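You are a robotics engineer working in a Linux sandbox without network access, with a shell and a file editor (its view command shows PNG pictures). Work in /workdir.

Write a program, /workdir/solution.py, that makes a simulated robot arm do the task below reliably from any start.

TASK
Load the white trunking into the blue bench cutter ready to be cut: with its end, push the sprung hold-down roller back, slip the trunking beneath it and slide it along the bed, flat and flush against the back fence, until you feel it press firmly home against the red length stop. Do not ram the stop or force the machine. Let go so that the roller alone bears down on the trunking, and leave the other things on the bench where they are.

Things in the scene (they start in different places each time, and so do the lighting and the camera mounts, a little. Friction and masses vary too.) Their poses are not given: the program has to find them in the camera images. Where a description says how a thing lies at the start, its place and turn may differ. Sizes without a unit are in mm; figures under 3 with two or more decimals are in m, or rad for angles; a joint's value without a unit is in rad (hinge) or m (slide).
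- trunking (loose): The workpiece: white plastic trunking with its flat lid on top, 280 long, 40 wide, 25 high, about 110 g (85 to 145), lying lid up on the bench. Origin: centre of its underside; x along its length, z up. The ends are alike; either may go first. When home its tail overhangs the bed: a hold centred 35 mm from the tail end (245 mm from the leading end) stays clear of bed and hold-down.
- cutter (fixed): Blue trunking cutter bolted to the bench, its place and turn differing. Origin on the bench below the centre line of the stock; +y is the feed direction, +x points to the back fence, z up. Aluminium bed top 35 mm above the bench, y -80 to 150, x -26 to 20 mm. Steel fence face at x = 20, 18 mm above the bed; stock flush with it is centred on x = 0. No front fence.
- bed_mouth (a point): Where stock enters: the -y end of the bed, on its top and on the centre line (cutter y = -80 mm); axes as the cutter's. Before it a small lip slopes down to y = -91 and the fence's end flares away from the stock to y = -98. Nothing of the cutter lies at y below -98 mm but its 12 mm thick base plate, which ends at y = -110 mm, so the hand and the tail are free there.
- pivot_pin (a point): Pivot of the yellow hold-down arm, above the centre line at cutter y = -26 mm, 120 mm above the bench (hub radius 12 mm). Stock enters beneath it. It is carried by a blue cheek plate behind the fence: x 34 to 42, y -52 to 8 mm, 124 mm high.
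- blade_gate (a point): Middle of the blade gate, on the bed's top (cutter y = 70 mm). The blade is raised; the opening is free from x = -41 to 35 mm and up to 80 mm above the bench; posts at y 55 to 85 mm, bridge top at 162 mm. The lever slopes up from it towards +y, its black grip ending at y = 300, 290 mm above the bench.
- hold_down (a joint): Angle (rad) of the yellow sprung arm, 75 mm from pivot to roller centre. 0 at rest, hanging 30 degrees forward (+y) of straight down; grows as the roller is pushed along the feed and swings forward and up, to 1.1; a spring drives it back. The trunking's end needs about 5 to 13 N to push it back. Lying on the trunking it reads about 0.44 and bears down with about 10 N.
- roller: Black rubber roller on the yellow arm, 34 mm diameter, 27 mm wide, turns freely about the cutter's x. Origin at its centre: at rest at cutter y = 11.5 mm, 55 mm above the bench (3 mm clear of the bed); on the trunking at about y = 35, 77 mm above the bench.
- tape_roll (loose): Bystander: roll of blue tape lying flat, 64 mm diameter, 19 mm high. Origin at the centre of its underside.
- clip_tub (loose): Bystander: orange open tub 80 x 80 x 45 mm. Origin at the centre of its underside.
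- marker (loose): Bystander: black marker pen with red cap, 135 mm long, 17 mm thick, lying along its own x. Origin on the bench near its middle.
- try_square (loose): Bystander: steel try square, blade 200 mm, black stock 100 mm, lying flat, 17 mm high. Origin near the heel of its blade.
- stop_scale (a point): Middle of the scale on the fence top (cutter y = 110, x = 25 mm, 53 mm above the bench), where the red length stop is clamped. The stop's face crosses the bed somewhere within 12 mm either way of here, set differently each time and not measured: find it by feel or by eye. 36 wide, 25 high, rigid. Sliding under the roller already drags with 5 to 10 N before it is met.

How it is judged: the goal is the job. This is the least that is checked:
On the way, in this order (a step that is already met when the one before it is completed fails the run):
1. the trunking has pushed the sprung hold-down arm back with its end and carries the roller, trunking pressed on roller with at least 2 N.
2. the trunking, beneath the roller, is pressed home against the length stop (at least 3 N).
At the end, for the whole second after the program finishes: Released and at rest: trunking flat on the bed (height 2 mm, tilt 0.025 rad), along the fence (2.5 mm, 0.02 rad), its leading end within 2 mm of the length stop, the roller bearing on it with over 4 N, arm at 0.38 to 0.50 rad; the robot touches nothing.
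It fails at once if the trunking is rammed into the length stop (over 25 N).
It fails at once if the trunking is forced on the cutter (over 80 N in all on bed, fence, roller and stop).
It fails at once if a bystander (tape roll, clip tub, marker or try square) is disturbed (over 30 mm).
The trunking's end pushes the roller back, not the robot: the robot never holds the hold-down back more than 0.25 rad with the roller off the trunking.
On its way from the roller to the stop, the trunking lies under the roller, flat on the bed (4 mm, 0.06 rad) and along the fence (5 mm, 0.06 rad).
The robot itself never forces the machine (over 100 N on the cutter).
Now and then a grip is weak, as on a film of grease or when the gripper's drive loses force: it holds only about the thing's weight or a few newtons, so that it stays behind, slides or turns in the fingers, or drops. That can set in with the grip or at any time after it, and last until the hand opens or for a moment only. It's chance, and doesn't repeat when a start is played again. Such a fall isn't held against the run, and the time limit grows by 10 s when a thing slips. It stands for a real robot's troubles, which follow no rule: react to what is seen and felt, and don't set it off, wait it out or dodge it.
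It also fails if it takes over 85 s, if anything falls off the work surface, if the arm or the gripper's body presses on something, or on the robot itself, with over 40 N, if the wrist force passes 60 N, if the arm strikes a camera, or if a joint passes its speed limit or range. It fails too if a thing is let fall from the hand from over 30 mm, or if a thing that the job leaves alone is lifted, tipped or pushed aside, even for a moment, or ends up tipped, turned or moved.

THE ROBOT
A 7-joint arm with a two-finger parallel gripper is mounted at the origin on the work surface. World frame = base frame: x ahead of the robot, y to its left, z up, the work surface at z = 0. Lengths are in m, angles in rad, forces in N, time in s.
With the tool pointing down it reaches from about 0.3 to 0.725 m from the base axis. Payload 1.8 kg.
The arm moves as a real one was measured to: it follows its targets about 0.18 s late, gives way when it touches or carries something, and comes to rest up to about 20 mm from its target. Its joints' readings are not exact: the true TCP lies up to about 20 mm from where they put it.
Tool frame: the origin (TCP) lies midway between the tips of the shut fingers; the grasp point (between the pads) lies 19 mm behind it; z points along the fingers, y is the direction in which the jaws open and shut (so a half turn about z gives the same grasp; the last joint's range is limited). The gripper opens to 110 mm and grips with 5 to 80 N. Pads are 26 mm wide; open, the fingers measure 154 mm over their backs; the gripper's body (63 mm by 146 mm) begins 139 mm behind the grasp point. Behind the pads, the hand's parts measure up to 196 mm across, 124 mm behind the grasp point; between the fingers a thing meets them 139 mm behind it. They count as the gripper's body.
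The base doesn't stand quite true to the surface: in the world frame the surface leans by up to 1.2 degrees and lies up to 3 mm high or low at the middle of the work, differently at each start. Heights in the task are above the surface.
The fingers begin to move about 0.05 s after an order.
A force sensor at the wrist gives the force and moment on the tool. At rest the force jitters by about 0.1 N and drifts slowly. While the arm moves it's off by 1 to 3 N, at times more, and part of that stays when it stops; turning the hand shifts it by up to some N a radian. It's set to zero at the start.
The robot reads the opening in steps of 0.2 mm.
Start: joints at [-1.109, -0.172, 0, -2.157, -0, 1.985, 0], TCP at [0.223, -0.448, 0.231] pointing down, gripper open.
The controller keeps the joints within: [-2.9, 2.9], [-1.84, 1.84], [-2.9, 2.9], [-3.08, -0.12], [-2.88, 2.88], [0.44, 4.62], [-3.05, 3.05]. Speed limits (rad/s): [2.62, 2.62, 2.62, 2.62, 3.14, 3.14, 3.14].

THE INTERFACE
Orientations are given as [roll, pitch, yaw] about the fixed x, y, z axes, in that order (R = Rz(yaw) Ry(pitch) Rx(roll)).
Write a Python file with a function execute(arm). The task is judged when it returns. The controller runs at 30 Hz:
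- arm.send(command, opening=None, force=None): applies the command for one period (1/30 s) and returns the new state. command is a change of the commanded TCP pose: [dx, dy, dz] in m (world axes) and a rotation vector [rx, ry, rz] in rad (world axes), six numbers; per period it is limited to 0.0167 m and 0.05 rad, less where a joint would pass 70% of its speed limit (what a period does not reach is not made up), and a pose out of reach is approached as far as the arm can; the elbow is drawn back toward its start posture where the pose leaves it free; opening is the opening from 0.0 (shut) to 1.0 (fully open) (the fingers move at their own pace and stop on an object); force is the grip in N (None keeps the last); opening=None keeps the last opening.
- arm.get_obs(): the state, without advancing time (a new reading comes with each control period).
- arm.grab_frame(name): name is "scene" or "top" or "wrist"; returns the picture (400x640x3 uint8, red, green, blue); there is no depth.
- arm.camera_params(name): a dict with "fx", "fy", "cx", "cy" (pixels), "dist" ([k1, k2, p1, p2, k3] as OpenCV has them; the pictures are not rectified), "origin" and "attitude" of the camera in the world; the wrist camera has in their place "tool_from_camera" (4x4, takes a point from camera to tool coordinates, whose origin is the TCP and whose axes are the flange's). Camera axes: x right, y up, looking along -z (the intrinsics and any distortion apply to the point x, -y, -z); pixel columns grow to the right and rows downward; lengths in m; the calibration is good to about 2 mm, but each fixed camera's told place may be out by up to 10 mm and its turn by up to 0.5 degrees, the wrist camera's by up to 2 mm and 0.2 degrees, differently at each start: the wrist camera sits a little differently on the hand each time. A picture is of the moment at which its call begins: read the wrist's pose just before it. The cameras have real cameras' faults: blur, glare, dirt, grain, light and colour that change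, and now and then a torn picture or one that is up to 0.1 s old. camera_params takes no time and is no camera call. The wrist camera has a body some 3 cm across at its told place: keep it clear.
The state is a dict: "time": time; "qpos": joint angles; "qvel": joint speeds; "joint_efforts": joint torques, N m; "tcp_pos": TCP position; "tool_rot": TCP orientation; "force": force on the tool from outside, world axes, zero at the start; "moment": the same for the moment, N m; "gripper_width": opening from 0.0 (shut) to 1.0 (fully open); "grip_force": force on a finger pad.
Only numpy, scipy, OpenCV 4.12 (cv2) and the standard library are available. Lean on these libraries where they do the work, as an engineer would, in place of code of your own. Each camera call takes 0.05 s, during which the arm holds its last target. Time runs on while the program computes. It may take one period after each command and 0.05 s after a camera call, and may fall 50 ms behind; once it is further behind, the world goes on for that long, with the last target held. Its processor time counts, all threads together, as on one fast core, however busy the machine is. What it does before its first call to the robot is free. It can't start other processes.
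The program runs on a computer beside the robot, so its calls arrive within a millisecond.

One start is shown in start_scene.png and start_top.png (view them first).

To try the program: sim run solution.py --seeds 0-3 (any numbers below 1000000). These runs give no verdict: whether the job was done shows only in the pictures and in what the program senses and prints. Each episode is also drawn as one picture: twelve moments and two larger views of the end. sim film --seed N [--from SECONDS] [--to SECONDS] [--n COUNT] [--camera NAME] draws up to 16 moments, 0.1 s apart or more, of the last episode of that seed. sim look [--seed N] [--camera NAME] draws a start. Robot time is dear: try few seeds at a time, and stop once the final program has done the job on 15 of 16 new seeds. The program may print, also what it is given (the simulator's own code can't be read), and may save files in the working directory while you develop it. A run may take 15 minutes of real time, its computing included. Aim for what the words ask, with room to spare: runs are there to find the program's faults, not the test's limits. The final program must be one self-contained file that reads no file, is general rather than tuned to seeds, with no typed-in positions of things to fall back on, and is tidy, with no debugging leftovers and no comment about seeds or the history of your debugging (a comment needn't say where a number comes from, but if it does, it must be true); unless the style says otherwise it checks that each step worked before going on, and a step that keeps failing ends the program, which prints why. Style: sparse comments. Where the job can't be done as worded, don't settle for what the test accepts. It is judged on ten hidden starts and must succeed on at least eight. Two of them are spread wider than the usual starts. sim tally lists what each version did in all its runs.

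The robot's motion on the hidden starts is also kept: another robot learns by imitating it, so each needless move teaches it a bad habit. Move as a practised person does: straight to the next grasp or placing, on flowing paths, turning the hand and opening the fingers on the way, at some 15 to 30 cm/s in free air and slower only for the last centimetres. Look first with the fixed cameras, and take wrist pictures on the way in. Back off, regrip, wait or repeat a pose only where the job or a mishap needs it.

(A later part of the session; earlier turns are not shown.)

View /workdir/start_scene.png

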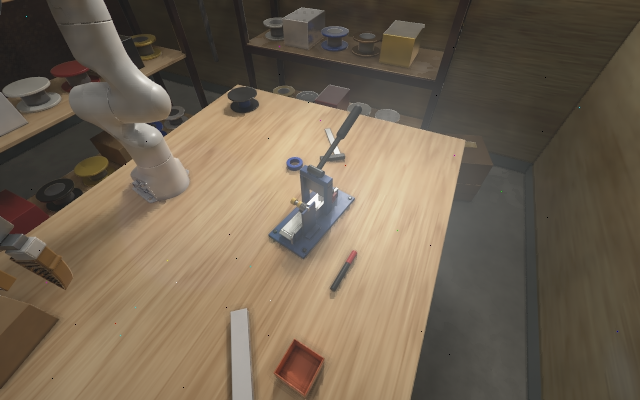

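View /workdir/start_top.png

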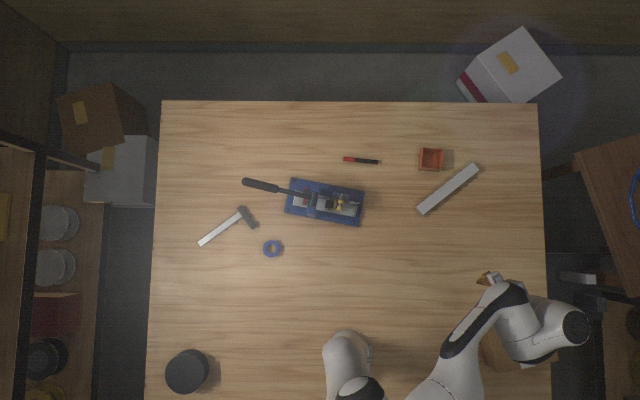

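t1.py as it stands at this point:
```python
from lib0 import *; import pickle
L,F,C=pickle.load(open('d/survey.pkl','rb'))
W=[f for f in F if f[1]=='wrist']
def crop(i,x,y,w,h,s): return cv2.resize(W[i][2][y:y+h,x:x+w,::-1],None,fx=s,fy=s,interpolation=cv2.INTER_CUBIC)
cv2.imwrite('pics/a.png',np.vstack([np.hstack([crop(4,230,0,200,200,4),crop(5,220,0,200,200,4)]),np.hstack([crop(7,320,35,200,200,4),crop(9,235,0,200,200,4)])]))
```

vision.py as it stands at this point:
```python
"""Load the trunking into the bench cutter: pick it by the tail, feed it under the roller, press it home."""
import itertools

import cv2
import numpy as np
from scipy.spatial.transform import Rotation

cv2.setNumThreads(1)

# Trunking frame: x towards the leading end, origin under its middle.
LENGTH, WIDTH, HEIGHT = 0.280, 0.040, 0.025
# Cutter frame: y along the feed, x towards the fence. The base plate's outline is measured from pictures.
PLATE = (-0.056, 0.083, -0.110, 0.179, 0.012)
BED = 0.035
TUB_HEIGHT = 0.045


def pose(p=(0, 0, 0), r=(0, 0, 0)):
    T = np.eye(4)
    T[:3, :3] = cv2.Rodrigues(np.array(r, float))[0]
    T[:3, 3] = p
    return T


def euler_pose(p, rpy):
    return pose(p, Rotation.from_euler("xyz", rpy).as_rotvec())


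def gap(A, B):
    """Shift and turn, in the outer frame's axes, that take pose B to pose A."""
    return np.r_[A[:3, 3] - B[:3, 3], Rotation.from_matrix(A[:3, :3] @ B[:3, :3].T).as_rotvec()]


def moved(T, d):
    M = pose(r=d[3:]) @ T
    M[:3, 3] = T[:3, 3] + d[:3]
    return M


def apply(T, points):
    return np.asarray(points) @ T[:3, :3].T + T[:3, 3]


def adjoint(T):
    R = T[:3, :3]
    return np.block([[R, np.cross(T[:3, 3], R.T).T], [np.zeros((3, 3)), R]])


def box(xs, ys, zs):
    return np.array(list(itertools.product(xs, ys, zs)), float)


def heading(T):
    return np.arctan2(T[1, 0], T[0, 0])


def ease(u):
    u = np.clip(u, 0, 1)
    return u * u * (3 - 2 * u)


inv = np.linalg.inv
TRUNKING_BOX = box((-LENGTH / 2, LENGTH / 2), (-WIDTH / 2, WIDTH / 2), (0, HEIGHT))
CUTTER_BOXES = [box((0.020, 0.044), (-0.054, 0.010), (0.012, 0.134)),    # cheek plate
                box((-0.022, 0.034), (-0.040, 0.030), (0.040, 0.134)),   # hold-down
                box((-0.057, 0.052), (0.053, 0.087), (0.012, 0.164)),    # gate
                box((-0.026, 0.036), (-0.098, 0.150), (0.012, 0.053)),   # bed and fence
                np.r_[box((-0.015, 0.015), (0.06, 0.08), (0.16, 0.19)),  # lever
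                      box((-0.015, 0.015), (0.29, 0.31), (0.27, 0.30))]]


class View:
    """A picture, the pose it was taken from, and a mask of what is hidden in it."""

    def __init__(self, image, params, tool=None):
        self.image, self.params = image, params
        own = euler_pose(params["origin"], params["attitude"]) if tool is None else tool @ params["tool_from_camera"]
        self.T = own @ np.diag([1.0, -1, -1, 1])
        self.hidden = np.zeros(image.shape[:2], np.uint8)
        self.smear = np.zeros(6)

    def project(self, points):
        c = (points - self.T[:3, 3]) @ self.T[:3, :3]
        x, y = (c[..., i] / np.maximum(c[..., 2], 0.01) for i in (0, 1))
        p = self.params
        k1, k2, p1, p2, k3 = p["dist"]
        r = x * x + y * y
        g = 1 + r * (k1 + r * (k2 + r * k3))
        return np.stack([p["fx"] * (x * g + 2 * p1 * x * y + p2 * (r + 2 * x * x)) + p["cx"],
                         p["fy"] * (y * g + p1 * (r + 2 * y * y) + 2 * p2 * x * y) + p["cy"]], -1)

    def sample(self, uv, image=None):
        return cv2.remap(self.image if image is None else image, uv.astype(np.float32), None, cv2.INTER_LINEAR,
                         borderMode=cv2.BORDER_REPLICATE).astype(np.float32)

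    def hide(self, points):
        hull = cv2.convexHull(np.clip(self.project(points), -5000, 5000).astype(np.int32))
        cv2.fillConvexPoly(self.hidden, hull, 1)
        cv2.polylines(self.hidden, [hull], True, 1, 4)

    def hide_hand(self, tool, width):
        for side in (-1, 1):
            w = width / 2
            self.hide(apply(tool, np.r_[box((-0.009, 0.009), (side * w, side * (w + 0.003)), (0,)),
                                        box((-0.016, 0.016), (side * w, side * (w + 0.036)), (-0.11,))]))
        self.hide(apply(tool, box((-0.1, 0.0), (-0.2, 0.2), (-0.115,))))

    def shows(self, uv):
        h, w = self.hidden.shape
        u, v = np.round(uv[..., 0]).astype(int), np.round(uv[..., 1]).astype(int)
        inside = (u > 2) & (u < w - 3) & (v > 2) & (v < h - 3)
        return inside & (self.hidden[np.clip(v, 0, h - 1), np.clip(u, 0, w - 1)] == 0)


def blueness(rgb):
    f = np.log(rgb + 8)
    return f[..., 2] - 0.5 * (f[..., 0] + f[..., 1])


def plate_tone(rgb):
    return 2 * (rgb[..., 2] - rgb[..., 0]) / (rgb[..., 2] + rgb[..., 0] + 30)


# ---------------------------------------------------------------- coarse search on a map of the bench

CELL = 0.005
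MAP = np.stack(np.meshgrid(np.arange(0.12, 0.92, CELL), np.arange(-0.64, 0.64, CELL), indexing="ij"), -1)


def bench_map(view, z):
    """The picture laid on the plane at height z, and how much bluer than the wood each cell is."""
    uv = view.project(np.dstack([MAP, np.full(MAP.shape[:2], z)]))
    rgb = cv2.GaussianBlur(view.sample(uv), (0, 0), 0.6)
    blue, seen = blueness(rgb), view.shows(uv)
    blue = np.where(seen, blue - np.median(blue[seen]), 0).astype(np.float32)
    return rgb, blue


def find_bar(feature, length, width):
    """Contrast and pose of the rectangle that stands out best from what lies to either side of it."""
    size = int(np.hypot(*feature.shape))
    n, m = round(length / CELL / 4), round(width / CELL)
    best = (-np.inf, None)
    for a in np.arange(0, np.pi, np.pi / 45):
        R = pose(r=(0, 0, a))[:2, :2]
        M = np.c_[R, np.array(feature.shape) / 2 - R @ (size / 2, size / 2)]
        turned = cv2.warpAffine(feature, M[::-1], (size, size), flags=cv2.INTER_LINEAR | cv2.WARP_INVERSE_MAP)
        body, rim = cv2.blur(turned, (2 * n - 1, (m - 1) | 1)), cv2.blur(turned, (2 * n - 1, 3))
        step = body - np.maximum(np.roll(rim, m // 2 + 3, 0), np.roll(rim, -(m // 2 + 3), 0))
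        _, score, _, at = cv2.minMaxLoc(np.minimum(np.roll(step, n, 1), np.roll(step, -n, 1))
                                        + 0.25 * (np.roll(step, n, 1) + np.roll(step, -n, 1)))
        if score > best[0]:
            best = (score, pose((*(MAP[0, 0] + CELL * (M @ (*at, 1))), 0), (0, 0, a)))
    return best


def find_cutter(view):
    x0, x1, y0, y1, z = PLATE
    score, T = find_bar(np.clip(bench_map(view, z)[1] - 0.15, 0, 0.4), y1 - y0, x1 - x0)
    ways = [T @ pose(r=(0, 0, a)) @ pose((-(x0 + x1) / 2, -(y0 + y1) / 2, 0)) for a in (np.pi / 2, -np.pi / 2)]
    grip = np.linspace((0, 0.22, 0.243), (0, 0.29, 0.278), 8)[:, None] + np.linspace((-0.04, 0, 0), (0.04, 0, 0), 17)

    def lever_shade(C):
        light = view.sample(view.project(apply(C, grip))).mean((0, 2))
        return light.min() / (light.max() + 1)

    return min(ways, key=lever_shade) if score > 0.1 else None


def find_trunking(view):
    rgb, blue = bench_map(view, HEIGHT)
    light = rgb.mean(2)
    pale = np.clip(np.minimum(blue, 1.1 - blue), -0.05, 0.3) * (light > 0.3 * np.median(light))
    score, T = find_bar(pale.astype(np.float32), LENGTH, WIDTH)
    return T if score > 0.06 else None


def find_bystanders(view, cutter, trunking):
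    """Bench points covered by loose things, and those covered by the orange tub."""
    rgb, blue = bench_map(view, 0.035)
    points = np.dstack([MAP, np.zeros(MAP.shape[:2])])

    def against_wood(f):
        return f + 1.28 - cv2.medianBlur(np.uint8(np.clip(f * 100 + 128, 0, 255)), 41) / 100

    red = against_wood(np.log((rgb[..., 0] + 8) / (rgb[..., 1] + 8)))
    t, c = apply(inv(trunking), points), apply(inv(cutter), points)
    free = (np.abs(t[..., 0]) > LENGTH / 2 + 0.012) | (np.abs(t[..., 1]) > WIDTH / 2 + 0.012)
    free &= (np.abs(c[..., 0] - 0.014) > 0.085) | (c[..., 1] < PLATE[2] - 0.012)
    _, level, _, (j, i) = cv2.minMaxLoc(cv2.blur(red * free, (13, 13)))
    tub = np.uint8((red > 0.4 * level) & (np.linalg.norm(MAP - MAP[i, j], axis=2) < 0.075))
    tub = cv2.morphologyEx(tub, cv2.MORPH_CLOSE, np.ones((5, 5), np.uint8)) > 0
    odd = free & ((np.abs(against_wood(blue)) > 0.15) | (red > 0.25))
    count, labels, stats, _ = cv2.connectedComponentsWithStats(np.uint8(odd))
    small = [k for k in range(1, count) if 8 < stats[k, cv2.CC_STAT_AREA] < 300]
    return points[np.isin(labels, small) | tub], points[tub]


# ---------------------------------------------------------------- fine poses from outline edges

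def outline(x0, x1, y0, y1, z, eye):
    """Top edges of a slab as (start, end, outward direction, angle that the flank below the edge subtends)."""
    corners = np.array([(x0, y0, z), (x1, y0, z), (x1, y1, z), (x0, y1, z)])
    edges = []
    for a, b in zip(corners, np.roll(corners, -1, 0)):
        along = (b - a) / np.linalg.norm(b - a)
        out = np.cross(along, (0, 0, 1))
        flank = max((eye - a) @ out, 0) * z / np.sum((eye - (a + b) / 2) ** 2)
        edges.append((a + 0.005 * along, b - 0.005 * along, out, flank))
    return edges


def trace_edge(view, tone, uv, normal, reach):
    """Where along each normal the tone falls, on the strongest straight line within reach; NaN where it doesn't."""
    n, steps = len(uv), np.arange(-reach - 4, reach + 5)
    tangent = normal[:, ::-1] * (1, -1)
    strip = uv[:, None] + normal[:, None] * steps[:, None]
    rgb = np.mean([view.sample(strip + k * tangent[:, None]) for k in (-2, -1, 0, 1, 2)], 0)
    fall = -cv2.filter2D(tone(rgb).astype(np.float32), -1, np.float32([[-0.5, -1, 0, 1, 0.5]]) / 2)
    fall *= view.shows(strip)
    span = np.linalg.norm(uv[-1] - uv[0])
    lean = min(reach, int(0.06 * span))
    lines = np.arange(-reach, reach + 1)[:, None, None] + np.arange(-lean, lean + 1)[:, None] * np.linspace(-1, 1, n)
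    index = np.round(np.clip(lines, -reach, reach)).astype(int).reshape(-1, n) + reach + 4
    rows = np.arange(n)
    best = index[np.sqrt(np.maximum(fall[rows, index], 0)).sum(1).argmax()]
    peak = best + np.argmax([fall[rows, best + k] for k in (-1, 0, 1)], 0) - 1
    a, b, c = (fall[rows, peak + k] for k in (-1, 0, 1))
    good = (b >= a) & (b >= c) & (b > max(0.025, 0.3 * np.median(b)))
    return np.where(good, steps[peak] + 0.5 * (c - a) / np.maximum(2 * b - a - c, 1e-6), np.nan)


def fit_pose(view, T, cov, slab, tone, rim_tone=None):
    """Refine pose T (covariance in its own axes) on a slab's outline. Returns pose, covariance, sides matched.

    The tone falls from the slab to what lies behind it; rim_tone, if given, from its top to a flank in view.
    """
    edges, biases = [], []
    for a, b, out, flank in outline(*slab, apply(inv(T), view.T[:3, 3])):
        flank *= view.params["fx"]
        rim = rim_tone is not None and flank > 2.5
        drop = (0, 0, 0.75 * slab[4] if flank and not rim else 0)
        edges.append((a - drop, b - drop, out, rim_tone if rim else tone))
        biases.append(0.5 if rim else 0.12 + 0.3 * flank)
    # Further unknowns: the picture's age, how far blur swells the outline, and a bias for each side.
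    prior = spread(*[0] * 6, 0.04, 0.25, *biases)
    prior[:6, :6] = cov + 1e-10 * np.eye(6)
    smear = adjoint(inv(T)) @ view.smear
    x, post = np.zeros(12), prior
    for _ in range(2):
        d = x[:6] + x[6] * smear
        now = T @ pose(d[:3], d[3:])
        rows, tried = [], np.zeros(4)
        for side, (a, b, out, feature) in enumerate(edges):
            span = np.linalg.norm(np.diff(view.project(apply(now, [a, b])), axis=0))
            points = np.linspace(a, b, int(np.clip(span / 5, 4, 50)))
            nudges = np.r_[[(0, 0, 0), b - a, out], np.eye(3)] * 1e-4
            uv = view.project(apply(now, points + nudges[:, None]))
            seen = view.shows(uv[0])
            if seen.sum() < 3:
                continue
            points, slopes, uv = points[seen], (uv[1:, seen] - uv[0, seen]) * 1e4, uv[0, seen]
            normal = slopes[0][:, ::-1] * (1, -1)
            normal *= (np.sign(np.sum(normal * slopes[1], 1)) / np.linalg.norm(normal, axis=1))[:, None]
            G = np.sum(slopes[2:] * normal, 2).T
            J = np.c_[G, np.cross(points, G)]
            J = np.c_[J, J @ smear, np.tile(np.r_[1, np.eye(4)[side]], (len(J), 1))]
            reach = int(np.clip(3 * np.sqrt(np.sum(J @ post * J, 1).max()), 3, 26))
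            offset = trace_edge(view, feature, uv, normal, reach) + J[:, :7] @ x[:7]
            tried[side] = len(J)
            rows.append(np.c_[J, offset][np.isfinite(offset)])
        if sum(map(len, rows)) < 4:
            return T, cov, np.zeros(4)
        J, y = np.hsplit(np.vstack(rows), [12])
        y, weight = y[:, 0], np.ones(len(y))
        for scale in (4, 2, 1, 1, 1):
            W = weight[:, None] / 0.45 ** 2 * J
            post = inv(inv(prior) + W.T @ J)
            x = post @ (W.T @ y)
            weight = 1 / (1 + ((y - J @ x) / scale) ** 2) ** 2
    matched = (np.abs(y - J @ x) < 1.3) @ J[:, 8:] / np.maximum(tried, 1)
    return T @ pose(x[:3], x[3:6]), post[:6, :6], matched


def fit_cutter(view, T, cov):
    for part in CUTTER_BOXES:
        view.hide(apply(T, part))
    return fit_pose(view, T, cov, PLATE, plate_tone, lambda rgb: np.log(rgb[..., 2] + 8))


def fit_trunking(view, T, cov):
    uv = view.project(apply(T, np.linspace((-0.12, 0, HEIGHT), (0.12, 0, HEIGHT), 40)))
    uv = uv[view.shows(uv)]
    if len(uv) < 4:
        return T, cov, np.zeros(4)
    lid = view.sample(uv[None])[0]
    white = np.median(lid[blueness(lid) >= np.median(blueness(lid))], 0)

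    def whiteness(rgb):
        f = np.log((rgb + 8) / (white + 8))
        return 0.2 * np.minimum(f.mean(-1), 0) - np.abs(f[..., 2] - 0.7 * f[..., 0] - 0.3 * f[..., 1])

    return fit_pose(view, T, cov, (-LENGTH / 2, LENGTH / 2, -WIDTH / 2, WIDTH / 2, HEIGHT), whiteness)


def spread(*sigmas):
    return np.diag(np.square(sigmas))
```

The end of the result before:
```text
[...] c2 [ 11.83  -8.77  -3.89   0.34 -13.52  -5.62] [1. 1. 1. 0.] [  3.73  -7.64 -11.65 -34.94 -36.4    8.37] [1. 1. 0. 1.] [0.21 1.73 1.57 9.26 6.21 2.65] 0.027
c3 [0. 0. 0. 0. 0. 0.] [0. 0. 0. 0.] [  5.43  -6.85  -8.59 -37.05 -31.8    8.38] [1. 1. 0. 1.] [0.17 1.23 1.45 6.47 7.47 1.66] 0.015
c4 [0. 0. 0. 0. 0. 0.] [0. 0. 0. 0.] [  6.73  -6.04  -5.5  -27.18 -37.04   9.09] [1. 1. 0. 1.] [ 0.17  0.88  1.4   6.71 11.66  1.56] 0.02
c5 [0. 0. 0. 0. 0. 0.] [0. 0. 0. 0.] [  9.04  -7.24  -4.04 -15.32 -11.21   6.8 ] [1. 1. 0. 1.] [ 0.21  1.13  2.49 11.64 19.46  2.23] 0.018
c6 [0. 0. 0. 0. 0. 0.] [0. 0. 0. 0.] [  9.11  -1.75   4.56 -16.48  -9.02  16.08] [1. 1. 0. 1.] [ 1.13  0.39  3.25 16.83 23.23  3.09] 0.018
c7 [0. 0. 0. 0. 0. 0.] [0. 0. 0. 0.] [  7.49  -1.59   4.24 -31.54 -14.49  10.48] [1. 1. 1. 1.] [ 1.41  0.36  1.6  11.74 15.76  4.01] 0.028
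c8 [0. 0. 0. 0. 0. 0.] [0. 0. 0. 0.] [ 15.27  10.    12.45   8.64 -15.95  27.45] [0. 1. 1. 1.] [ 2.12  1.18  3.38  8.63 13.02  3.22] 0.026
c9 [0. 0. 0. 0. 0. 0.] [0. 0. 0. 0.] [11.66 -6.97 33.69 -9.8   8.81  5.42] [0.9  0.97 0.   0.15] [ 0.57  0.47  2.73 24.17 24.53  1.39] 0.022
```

```bash
cd /workdir; cat > motion.py <<'E'


# ---------------------------------------------------------------- the arm

FLIP = np.diag([1.0, -1, -1, 1])  # tool frame to hand frame: x towards the wrist camera, z up the fingers
STROKE, GRIP_FORCE = 0.110, 60.0
OPEN = 0.066


class Failure(Exception):
    """A step cannot be completed."""


class Slip(Exception):
    """The trunking has moved in the fingers or left them."""


class Hand:
    """Follows pose goals, trimming out the arm's sag and friction from its joint readings."""

    def __init__(self, arm):
        self.arm = arm
        self.read(arm.get_obs())
        self.goal = self.sent = self.early = self.expected = self.pose
        self.trim, self.speed = np.zeros(6), np.zeros(6)
        self.force, self.moment = np.zeros(3), np.zeros(3)
        self.opening, self.dt = STROKE, 1 / 30

    def read(self, obs):
        self.time, self.width = obs["time"], obs["gripper_width"] * STROKE
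        self.pose = euler_pose(obs["tcp_pos"], obs["tool_rot"]) @ FLIP

    def step(self, goal, gain=2.5):
        command = gap(moved(goal, self.trim), self.sent)
        command /= max(1, np.linalg.norm(command[:3]) / 0.014, np.linalg.norm(command[3:]) / 0.048)
        self.goal, self.sent = goal, moved(self.sent, command)
        before, then = self.pose, self.time
        obs = self.arm.send(command, self.opening / STROKE, GRIP_FORCE)
        self.read(obs)
        dt = self.dt = self.time - then
        self.speed += 0.6 * (gap(self.pose, before) / dt - self.speed)
        self.force += 0.5 * (obs["force"] - self.force)
        self.moment += 0.5 * (obs["moment"] - self.moment)
        # Two first-order lags stand for the arm's delay.
        k = dt / (dt + 0.1)
        self.early = moved(self.early, k * gap(moved(self.sent, -self.trim), self.early))
        self.expected = moved(self.expected, k * gap(self.early, self.expected))
        haste = np.linalg.norm(self.speed[:3]) / 0.12 + np.linalg.norm(self.speed[3:]) / 0.5
        self.trim += gain / (1 + haste ** 2) * min(dt, 0.1) * gap(self.expected, self.pose)
        self.trim = np.clip(self.trim, -np.repeat([0.05, 0.2], 3), np.repeat([0.05, 0.2], 3))

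    def hold(self, seconds, gain=0.0):
        end = self.time + seconds
        while self.time < end:
            self.step(self.goal, gain)

    def look(self):
        self.read(self.arm.get_obs())
        view = View(self.arm.grab_frame("wrist"), self.arm.camera_params("wrist"), self.pose @ FLIP)
        view.hide_hand(self.pose @ FLIP, self.width)
        view.smear = np.r_[self.speed[:3] - np.cross(self.speed[3:], self.pose[:3, 3]), self.speed[3:]]
        return view


def strain(hand):
    """How far, in metres, a hand pose lies outside the arm's comfortable reach."""
    up, bearing = hand[:3, 2], np.arctan2(hand[1, 3], hand[0, 3])
    joint7 = hand[:3, 3] + 0.348 * up
    outward = np.array([*joint7[:2], 0])
    outward -= (outward @ up) * up
    span = np.linalg.norm(joint7 - 0.088 * outward / np.linalg.norm(outward) - (0, 0, 0.333))
    return max(span - 0.695, 0.25 - span, 0.3 * (abs(bearing - heading(hand)) - 2.75), 0)


def blend(start, end, share, rise):
    """Pose a share of the way from start to end, turning through zero heading; height has its own share."""
    turn = np.r_[np.zeros(5), heading(end) - heading(start)]
    rest = gap(moved(start, turn), end) * (1 - np.array([share, share, rise, share, share, share]))
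    return moved(moved(end, rest), -turn * (1 - share))


class Track:
    """A standing thing's pose as the arm's readings have it, which drifts as the arm moves."""

    def __init__(self, T, hand, cov=None):
        self.T = self.smooth = T
        self.cov = spread(0.013, 0.013, 0.010, 0.02, 0.02, 0.025) if cov is None else cov
        self.hand, self.seen = hand.pose, -np.inf

    def update(self, view, hand, fit):
        d, self.hand = gap(hand.pose, self.hand), hand.pose
        shift, turn = np.linalg.norm(d[:3]), np.linalg.norm(d[3:])
        drift = np.repeat([0.012 ** 2 * (shift / 0.3 + turn / 3 + 0.002), 0.014 ** 2 * (shift / 0.3 + turn + 0.005)], 3)
        A = adjoint(inv(self.T) @ hand.pose)
        self.cov = self.cov + A @ np.diag(drift) @ A.T
        T, cov, matched = fit(view, self.T, self.cov)
        if np.sum(matched > 0.55) >= 3:
            self.T, self.cov, self.seen = T, cov, hand.time

    def follow(self, dt):
        self.smooth = moved(self.smooth, dt / (dt + 0.12) * gap(self.T, self.smooth))
        return self.smooth


# ---------------------------------------------------------------- the job

HOLD = 0.033 - LENGTH / 2   # where the fingertips go along the trunking
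CARRY = 0.075               # height of its underside when carried
HOVER, SEAT, UNDER_ROLLER = -0.085, -0.020, 0.031   # cutter y of the leading end
STOP_RANGE = (0.098, 0.122)
CLEARANCE = 0.004           # from the fence, until the trunking is on the bed
HOME_FORCE = 8.0            # on top of the drag
LEAD = pose((LENGTH / 2, 0, 0))
FOOTPRINT = box(np.linspace(-LENGTH / 2, LENGTH / 2, 15), (0,), (0,))


def grasp(tilt):
    """Hand in the trunking's frame. Leaning back lets the wrist camera see the leading end and the cutter."""
    return pose((HOLD, 0, 0.004 + 0.011 * abs(tilt)), (0, -tilt, 0))


def stock(x, y, z, dip=0.0):
    """Trunking in the cutter's frame, from its leading end's place and its nose-down angle."""
    return pose((x, y, z), (0, 0, np.pi / 2)) @ pose(r=(0, dip, 0)) @ inv(LEAD)


def distance(points, others):
    """Level distance from each point to the nearest of the others."""
    if not len(others):
        return np.ones(len(points))
    return KDTree(others[:, :2]).query(points[:, :2])[0]


class Job:
    def __init__(self, arm):
        self.arm, self.hand = arm, Hand(arm)
        self.home = self.hand.pose
        view = self.overview()
        cutter = find_cutter(view)
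        if cutter is None:
            raise Failure("the cutter is not in sight")
        cutter = fit_cutter(view, cutter, spread(0.006, 0.006, 0.002, 0.005, 0.005, 0.04))[0]
        self.cutter = Track(cutter, self.hand)
        self.loose = self.find_loose(view)
        if self.loose is None:
            raise Failure("the trunking is not in sight")
        self.things, self.tub = (apply(inv(cutter), p) for p in find_bystanders(view, cutter, self.loose.T))
        self.tilt = self.choose_end()
        self.held = self.gripped = self.latest = None
        self.looked, self.doubts, self.tare = 0.0, 0, np.zeros(3)

    def overview(self):
        frames = [self.arm.grab_frame("top") for _ in range(3)]
        self.hand.read(self.arm.get_obs())
        middle = np.maximum(np.minimum(*frames[:2]), np.minimum(np.maximum(*frames[:2]), frames[2]))
        return View(middle, self.arm.camera_params("top"))

    def find_loose(self, view):
        T = find_trunking(view)
        if T is None:
            return None
        T, _, matched = fit_trunking(view, T, spread(0.015, 0.006, 0.002, 0.005, 0.005, 0.04))
        if min(matched[0], matched[2]) < 0.5:
            return None
        track = Track(T, self.hand)
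        if min(matched) < 0.5:
            track.cov[0, 0] = 0.03 ** 2
        return track

    def choose_end(self):
        """Turn the trunking's frame so that the handier end is its tail, and return the hand's lean."""
        C = self.cutter.T
        fingers = box((HOLD - 0.015, HOLD + 0.015), (-0.05, -0.035, 0.035, 0.05), (0,))
        blocked = np.r_[self.things, box(np.linspace(*PLATE[:2], 15), np.linspace(*PLATE[2:4], 30), (0,))]
        options = []
        for turn, tilt in itertools.product((0, np.pi), np.arange(0.36, -0.13, -0.06)):
            T, hover = self.loose.T @ pose(r=(0, 0, turn)), C @ stock(0, HOVER, CARRY)
            poses = (T, hover, C @ stock(0, STOP_RANGE[1], BED))
            cost = abs(heading(T) - heading(self.hand.pose)) + abs(heading(hover) - heading(T)) - 2 * tilt
            cost += 100 * sum(strain(P @ grasp(tilt)) for P in poses) + 10 * max(-tilt, 0.2 - tilt, 0) ** 2
            cost += 400 * max(0.012 - distance(apply(inv(C) @ T, fingers), blocked).min(), 0)
            options.append((cost, turn, tilt))
        _, turn, tilt = min(options)
        self.loose.T = self.loose.smooth = self.loose.T @ pose(r=(0, 0, turn))
        return tilt

    # -- watching

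    def watch(self, every=0.22):
        """Now and then take a wrist picture and update what it shows."""
        hand = self.hand
        if hand.time - self.looked < every:
            return
        view, self.looked = hand.look(), hand.time
        if self.held is None:
            self.loose.update(view, hand, fit_trunking)
            view.hide(apply(self.loose.T, TRUNKING_BOX))
        else:
            self.check_grip(view)
            view.hide(apply(hand.pose @ self.latest, TRUNKING_BOX))
        self.cutter.update(view, hand, fit_cutter)

    def check_grip(self, view):
        """Measure the trunking in the hand, where it can only slide and turn between the pads."""
        hand, smear = self.hand, view.smear
        view.smear, hidden = np.zeros(6), view.hidden.copy()
        entering = self.in_cutter(hand.pose @ self.latest)[1] > PLATE[2] - 0.02
        if entering:
            view.hide(apply(self.cutter.T, box(PLATE[:2], (PLATE[2], 0.2), (0, 0.14))))
        A = adjoint(pose((HOLD, 0, 0.015)))
        freedom = A @ spread(0.008, 0.0007, 0.002, 0.002, 0.02 if entering else 0.1, 0.004) @ A.T
        T, _, matched = fit_trunking(view, hand.pose @ self.latest, freedom)
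        view.smear, view.hidden = smear, hidden
        if matched[3] > 0.55 or min(matched[0], matched[2]) > 0.55:
            self.latest = inv(hand.pose) @ T
        self.doubts = 0 if matched[3] > 0.55 else self.doubts + 1
        pads = pose((HOLD, 0, 0.015))
        creep = gap(inv(self.gripped @ pads) @ self.latest @ pads, np.eye(4))
        if abs(creep[0]) > 0.007 or abs(creep[2]) > 0.009 or abs(creep[4]) > 0.07:
            raise Slip("it moved in the fingers")
        change = gap(inv(self.held) @ self.latest, np.eye(4)) * ((0.5, 0, 0, 0, 0, 0) if entering else 0.3)
        self.held = self.held @ pose(change[:3], change[3:])

    def in_cutter(self, T):
        """The leading end of trunking pose T, in the cutter's frame."""
        return (inv(self.cutter.T) @ T @ LEAD)[:3, 3]

    def felt(self):
        """Contact force on the hand, in the cutter's axes."""
        return (self.hand.force - self.tare) @ self.cutter.T[:3, :3]

    def move_stock(self, T, gain=2.5, every=0.18):
        """One control period towards a pose of the held trunking."""
        self.hand.step(T @ inv(self.held), gain)
        if self.hand.width < WIDTH - 0.008:
            raise Slip("it left the fingers")
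        self.watch(every)

    # -- steps

    def pick(self):
        hand, start, t0 = self.hand, self.hand.goal, self.hand.time
        hand.opening, offset = OPEN, grasp(self.tilt)
        target = self.loose.T @ offset
        way = gap(target, start)
        turn = max(abs(heading(target) - heading(start)), np.linalg.norm(way[3:]))
        across = max(np.linalg.norm(way[:2]) / 0.17, turn / 0.75, 0.4)
        total = max(across / 0.62, abs(way[2]) / 0.1)
        while True:
            t, target = hand.time - t0, self.loose.follow(hand.dt) @ offset
            hand.step(blend(start, target, ease(t / across), ease(t / total)))
            self.watch(0.3)
            miss = gap(inv(target) @ hand.pose, np.eye(4))
            if t > across and hand.force[2] > 8:
                offset[2, 3] += 0.001
            if t > 0.8 * total and self.loose.seen < t0:
                raise Slip("it is not where it was expected")
            if t > total and np.abs(miss[:3]).max() < 0.002 and np.abs(miss[3:]).max() < 0.02 or t > total + 1.2:
                break
        if np.linalg.norm(miss[:3]) > 0.008:
            raise Slip("the hand did not reach it")
        self.close()

    def close(self):
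        hand = self.hand
        hand.opening, t0, width = 0.0, hand.time, np.inf
        while (width - hand.width > 0.0003 or hand.width > WIDTH + 0.004) and hand.time < t0 + 1.0:
            width = hand.width
            hand.step(hand.goal, 0)
        hand.hold(0.06)
        # The pads square the trunking up, leaving only its place between them as it was seen.
        seen = inv(hand.pose) @ self.loose.T
        self.held = pose(seen[:3, 3] * (1, 0, 1), (0, np.arctan2(-seen[2, 0], seen[0, 0]), 0))
        self.gripped = self.latest = self.held
        self.doubts = 0
        if abs(hand.width - WIDTH) > 0.005:
            raise Slip(f"the fingers closed to {hand.width * 1000:.0f} mm")

    def plan_carry(self, start, end):
        """The swing, in the cutter's frame, that keeps best clear of the cutter and the other things."""
        tall = np.r_[box((-0.02, 0, 0.02, 0.04), np.linspace(-0.05, 0.15, 21), (0,))]
        low = box(np.linspace(*PLATE[:2], 15), np.linspace(*PLATE[2:4], 30), (0,))
        turn = abs(heading(self.cutter.T @ end) - heading(self.cutter.T @ start))
        options = []
        for x, delay in itertools.product(np.linspace(HOLD, LENGTH / 2, 4), (0.3, 0.7)):
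            pivot = pose((x, 0, 0))
            shift = max(np.linalg.norm(gap(end @ p, start @ p)[:2]) for p in (pose((HOLD, 0, 0)), LEAD))
            duration = max(shift / 0.19, turn / 0.72, 1.0)

            def path(t, C, pivot=pivot, delay=delay, duration=duration):
                return blend(C @ start @ pivot, C @ end @ pivot, ease((t - delay) / duration), ease(t / 0.9)) @ inv(pivot)

            world = [path(t, self.cutter.T) for t in np.r_[0.4, 0.7, np.linspace(1.0, delay + duration, 10)]]
            points = np.vstack([apply(inv(self.cutter.T) @ T, FOOTPRINT) for T in world])
            near = distance(points, np.r_[self.tub, low])[points[:, 2] < CARRY - 0.003]
            cost = 0.5 * delay + 2 * (x - HOLD) + 100 * max(strain(T @ inv(self.held)) for T in world)
            cost += 400 * max(0.035 - distance(points, tall).min(), 0) + 50 * max(0.04 - near.min(initial=1), 0)
            cost += 8 * np.mean(distance(points, self.things) < 0.035)
            options.append((cost, len(options), path, delay + duration))
        return min(options)[2:]

    def carry(self):
        hand = self.hand
        start = inv(self.cutter.T) @ hand.goal @ self.held
        path, duration = self.plan_carry(start, stock(-CLEARANCE, HOVER, CARRY))
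        first, t0 = hand.goal @ self.held, hand.time
        while hand.time < t0 + duration:
            t, C = hand.time - t0, self.cutter.follow(hand.dt)
            self.move_stock(moved(path(t, C), gap(first, C @ start) * (1 - ease(t / duration))))

    def dip(self, y):
        """Nose-down angle that keeps the tail above the tub, if that stands in the feed line."""
        beneath = self.tub[np.abs(self.tub[:, 0]) < 0.045, 1]
        if not len(beneath):
            return 0.0
        overlap = beneath.max() - (y - LENGTH)
        return ease((overlap + 0.022) / 0.018) * (TUB_HEIGHT + 0.009 - BED) / max(y - beneath.max(), 0.15)

    def seat(self):
        """Bring the leading end down onto the bed, short of the roller."""
        hand, t0 = self.hand, self.hand.time
        x, y0, z0 = self.in_cutter(hand.goal @ self.held)
        u = 0.0
        while u < 1:
            y, z = y0 + (SEAT - y0) * ease(u), z0 + (BED + 0.002 - z0) * ease(u)
            self.move_stock(self.cutter.follow(hand.dt) @ stock(-CLEARANCE, y, z, self.dip(y) * ease(2 * u)))
            lead = self.in_cutter(hand.pose @ self.held)
            lined_up = hand.time - self.cutter.seen < 1.0 and abs(lead[0] + CLEARANCE) < CLEARANCE
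            if lined_up or u < 0.3:
                u += hand.dt / 1.5
            if lead[2] > BED + 0.012:
                self.tare = hand.force.copy()
            if hand.time > t0 + 6:
                raise Failure("the trunking could not be lined up with the bed")

    def feed(self):
        """Slide it along bed and fence, under the roller, until the stop answers with a rise in force."""
        hand, t0 = self.hand, self.hand.time
        x, y, z = self.in_cutter(hand.goal @ self.held)
        speed, log = 0.0, []
        while True:
            dt, force = min(hand.dt, 0.1), self.felt()
            lead = self.in_cutter(hand.pose @ self.held)[1]
            wanted = np.interp(y, (0.0, 0.035, 0.075, STOP_RANGE[0]), (0.035, 0.05, 0.05, 0.014))
            speed = min(wanted, speed + 0.15 * dt)
            y += speed * dt
            x = np.clip(x + dt * np.clip(0.002 * (force[0] + 2.5), -0.01, 0.005), -0.006, 0.003)
            z = np.clip(z + dt * np.clip(0.002 * (force[2] - 1.5), -0.005, 0.01), BED - 0.003, BED + 0.005)
            self.move_stock(self.cutter.follow(dt) @ stock(x, y, z - BED * 0 , self.dip(y)))
            log.append((hand.time, lead, -force[1]))
            times, leads, pushes = np.array(log).T
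            sliding = (leads > lead - 0.02) & (leads < lead - 0.003)
            drag = np.median(pushes[sliding]) if sliding.any() else pushes[0]
            if lead > STOP_RANGE[0] - 0.008 and pushes[-1] > drag + HOME_FORCE:
                return drag
            if pushes[-1] > 28 or lead > STOP_RANGE[1] + 0.007 or hand.time > t0 + 12:
                raise Failure(f"feed stuck at {lead} with {pushes[-1]}")

    def release(self):
        """Ease off the push, open the fingers and draw the hand up and away."""
        hand, t0 = self.hand, self.hand.time
        feed = self.cutter.T[:3, 1]
        while -self.felt()[1] > 4 and hand.time < t0 + 2:
            hand.step(moved(hand.goal, np.r_[-feed * 0.0001 * min(-self.felt()[1], 10), 0, 0, 0]), 0)
        self.loose = Track(hand.pose @ self.held, hand, spread(0.003, 0.002, 0.002, 0.005, 0.01, 0.01))
        self.held, hand.opening = None, OPEN + 0.01
        while hand.width < OPEN - 0.008 and hand.time < t0 + 4:
            hand.step(hand.goal, 0)
        start, t0 = hand.goal, hand.time
        while hand.time < t0 + 1.0:
            hand.step(moved(start, np.r_[(0, 0, 0.075) - 0.03 * feed, 0, 0, 0] * ease((hand.time - t0) / 0.9)), 0)
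        hand.hold(0.2)
        self.watch()

    def run(self):
        self.pick()
        self.carry()
        self.seat()
        self.feed()
        self.release()


def execute(arm):
    try:
        Job(arm).run()
    except Failure as reason:
        print("Stopped:", reason)
E
sed -i 's/^from scipy.spatial.transform import Rotation/from scipy.spatial import KDTree\nfrom scipy.spatial.transform import Rotation/' vision.py
cat > hook.py <<'E'


# ---- development logging
import pickle as _p, os as _o, sys as _s, traceback as _tb
_L=[];_V=[];_J=[];_E=[]
_step=Hand.step
def _st(self,goal,gain=2.5):
    _step(self,goal,gain); j=_J[0]; f=_s._getframe(1)
    while f.f_code.co_name in('hold','move_stock','glide'): f=f.f_back
    _L.append(dict(t=self.time,ph=f.f_code.co_name,o=self.arm.get_obs(),pose=self.pose,goal=goal,sent=self.sent,trim=self.trim.copy(),C=j.cutter.T,held=j.held,latest=j.latest,loose=j.loose.T if j.loose else None,tare=j.tare.copy(),loc={k:float(v) for k,v in f.f_locals.items() if isinstance(v,float)}))
Hand.step=_st
_init=Job.__init__
def _in(self,arm): _J.append(self); _init(self,arm)
Job.__init__=_in
_fp=fit_pose
def fit_pose(view,T,cov,slab,*a):
    r=_fp(view,T,cov,slab,*a); _V.append((_J[0].hand.time,view,slab,T,cov,r,_J[0].hand.pose,_J[0].hand.width)); return r
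_ex=execute
def execute(arm):
    try: _ex(arm)
    except Exception: print(_tb.format_exc())
    fin={c:(arm.grab_frame(c),arm.camera_params(c)) for c in('top','scene','wrist')}
    j=_J[0]; tag='%03d_%03d'%(_V[0][5][0][0,3]*1000,_V[0][5][0][1,3]*1000+500)
    name=f'/workdir/d/run_{tag}.pkl'
    _p.dump(dict(L=_L,V=[(t,v.image,v.params,v.T,v.smear,np.packbits(v.hidden),*r) for t,v,*r in _V],fin=fin,tub=j.tub),open(name,'wb'))
    ph=[(l['ph'],round(l['t'],1)) for i,l in enumerate(_L) if i==0 or l['ph']!=_L[i-1]['ph']]
    print(tag,'tilt %.2f'%j.tilt,' '.join(f'{a}@{b}' for a,b in ph))
E
cat > mk.sh <<'E'
cat vision.py motion.py > solution.py; cat solution.py hook.py > dev.py
E
cat > an.py <<'E'
from solution import *; import pickle,sys,dbg
np.set_printoptions(suppress=True,linewidth=220,precision=1,sign=' ')
D=pickle.load(open(f'd/run_{sys.argv[1]}.pkl','rb')); mode=sys.argv[2]; t0,t1,n=[float(a) for a in sys.argv[3:6]]; n=int(n)
f=lambda a,w=6,p=1:''.join(f'{x:{w}.{p}f}' for x in a)
if mode=='l':
  print('t ph | lead xyz, rot(pitch,roll,yaw) | err goal | trim | F | M')
  for l in [l for l in D['L'] if t0<=l['t']<=t1][::n]:
    C=l['C'];R=C[:3,:3]; T=l['pose']@l['held'] if l['held'] is not None else l['loose']; S=inv(C)@T@LEAD; e=gap(l['pose'],l['goal'])
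    rv=gap(S,stock(0,0,0))[3:]; two=lambda e:np.r_[e[:3]@R,e[3:]@R]*1e3
    print(f"{l['t']:5.2f} {l['ph'][:5]:5}",f(S[:3,3]*1e3,7),f(rv*1e3,5,0),'|',f(two(e),5,0),'|',f(two(l['trim']),4,0),'|',f((l['o']['force']-l['tare'])@R),'|',f(l['o']['moment']@R,6,2),'w%.1f g%.0f'%(l['o']['gripper_width']*110,l['o']['grip_force']),'x%.1f z%.1f'%(l['loc'].get('x',0)*1e3,l['loc'].get('z',0)*1e3))
else:
  fr={}
  for t,im,p,T,sm,hid,slab,T0,cov,r,hp,w in D['V']:
    if not t0<=t<=t1: continue
    v=View.__new__(View); v.image,v.params,v.T,v.hidden=im,p,T,np.unpackbits(hid).reshape(400,640)*0
    fr.setdefault(t,[v,[],''])[1].append((r[0],slab,(0,255,0) if slab[4]>.02 else (0,255,255)))
    if slab[4]>.02:
        g=inv(hp)@r[0]; a=np.arctan2(-g[2,0],g[0,0]); q=inv(g)[:3,3]; fr[t][2]+=' T '+f(q*1e3,7)+f([a*1e3,g[1,0]*1e3],6,0)+' m'+f(r[2],4,1)
    else: fr[t][2]+=' | C '+f(apply(r[0],(0,-.03,.035))*1e3,7)+f(gap(r[0],np.eye(4))[3:]*1e3,5,0)+' m'+f(r[2],4,1)
  ks=list(fr)
  for t in ks: print('%5.2f'%t,fr[t][2])
  ims=[]
  for t in ks[::n][:15]:
    im=dbg.draw(fr[t][0],fr[t][1],2)[0:600,300:960].copy(); cv2.putText(im,'%.2f'%t,(5,25),0,.8,(255,255,255),2); ims.append(im)
  cv2.imwrite('pics/a.png',dbg.grid(ims,3))
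E
sh mk.sh; sim run dev.py --seeds 5
```

```text
seed 5: ran (13.17 s, 0.18 s of it while the program computed)
  peaks (forces smoothed over 0.04 s; joint_speed as a share of its limit): {'wrist_N': 13.67, 'joint_speed': 0.47}
  printed:
    Traceback (most recent call last):
      File "/workdir/dev.py", line 715, in execute
        try: _ex(arm)
             ~~~^^^^^
      File "/workdir/dev.py", line 693, in execute
        Job(arm).run()
        ~~~~~~~~~~~~^^
      File "/workdir/dev.py", line 687, in run
        self.feed()
        ~~~~~~~~~^^
      File "/workdir/dev.py", line 657, in feed
        self.move_stock(self.cutter.follow(dt) @ stock(x, y, z - BED * 0 , self.dip(y)))
        ~~~~~~~~~~~~~~~^^^^^^^^^^^^^^^^^^^^^^^^^^^^^^^^^^^^^^^^^^^^^^^^^^^^^^^^^^^^^^^^^
      File "/workdir/dev.py", line 545, in move_stock
        self.watch(every)
        ~~~~~~~~~~^^^^^^^
      File "/workdir/dev.py", line 507, in watch
        self.check_grip(view)
        ~~~~~~~~~~~~~~~^^^^^^
      File "/workdir/dev.py", line 528, in check_grip
        raise Slip("it moved in the fingers")
    program.Slip: it moved in the fingers
    
    536_579 tilt 0.36 pick@0.3 close@4.9 carry@5.2 seat@7.0 feed@9.2
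seed 5 drawn, picture: /workdir/pics/film_10_5.png
1 run
```

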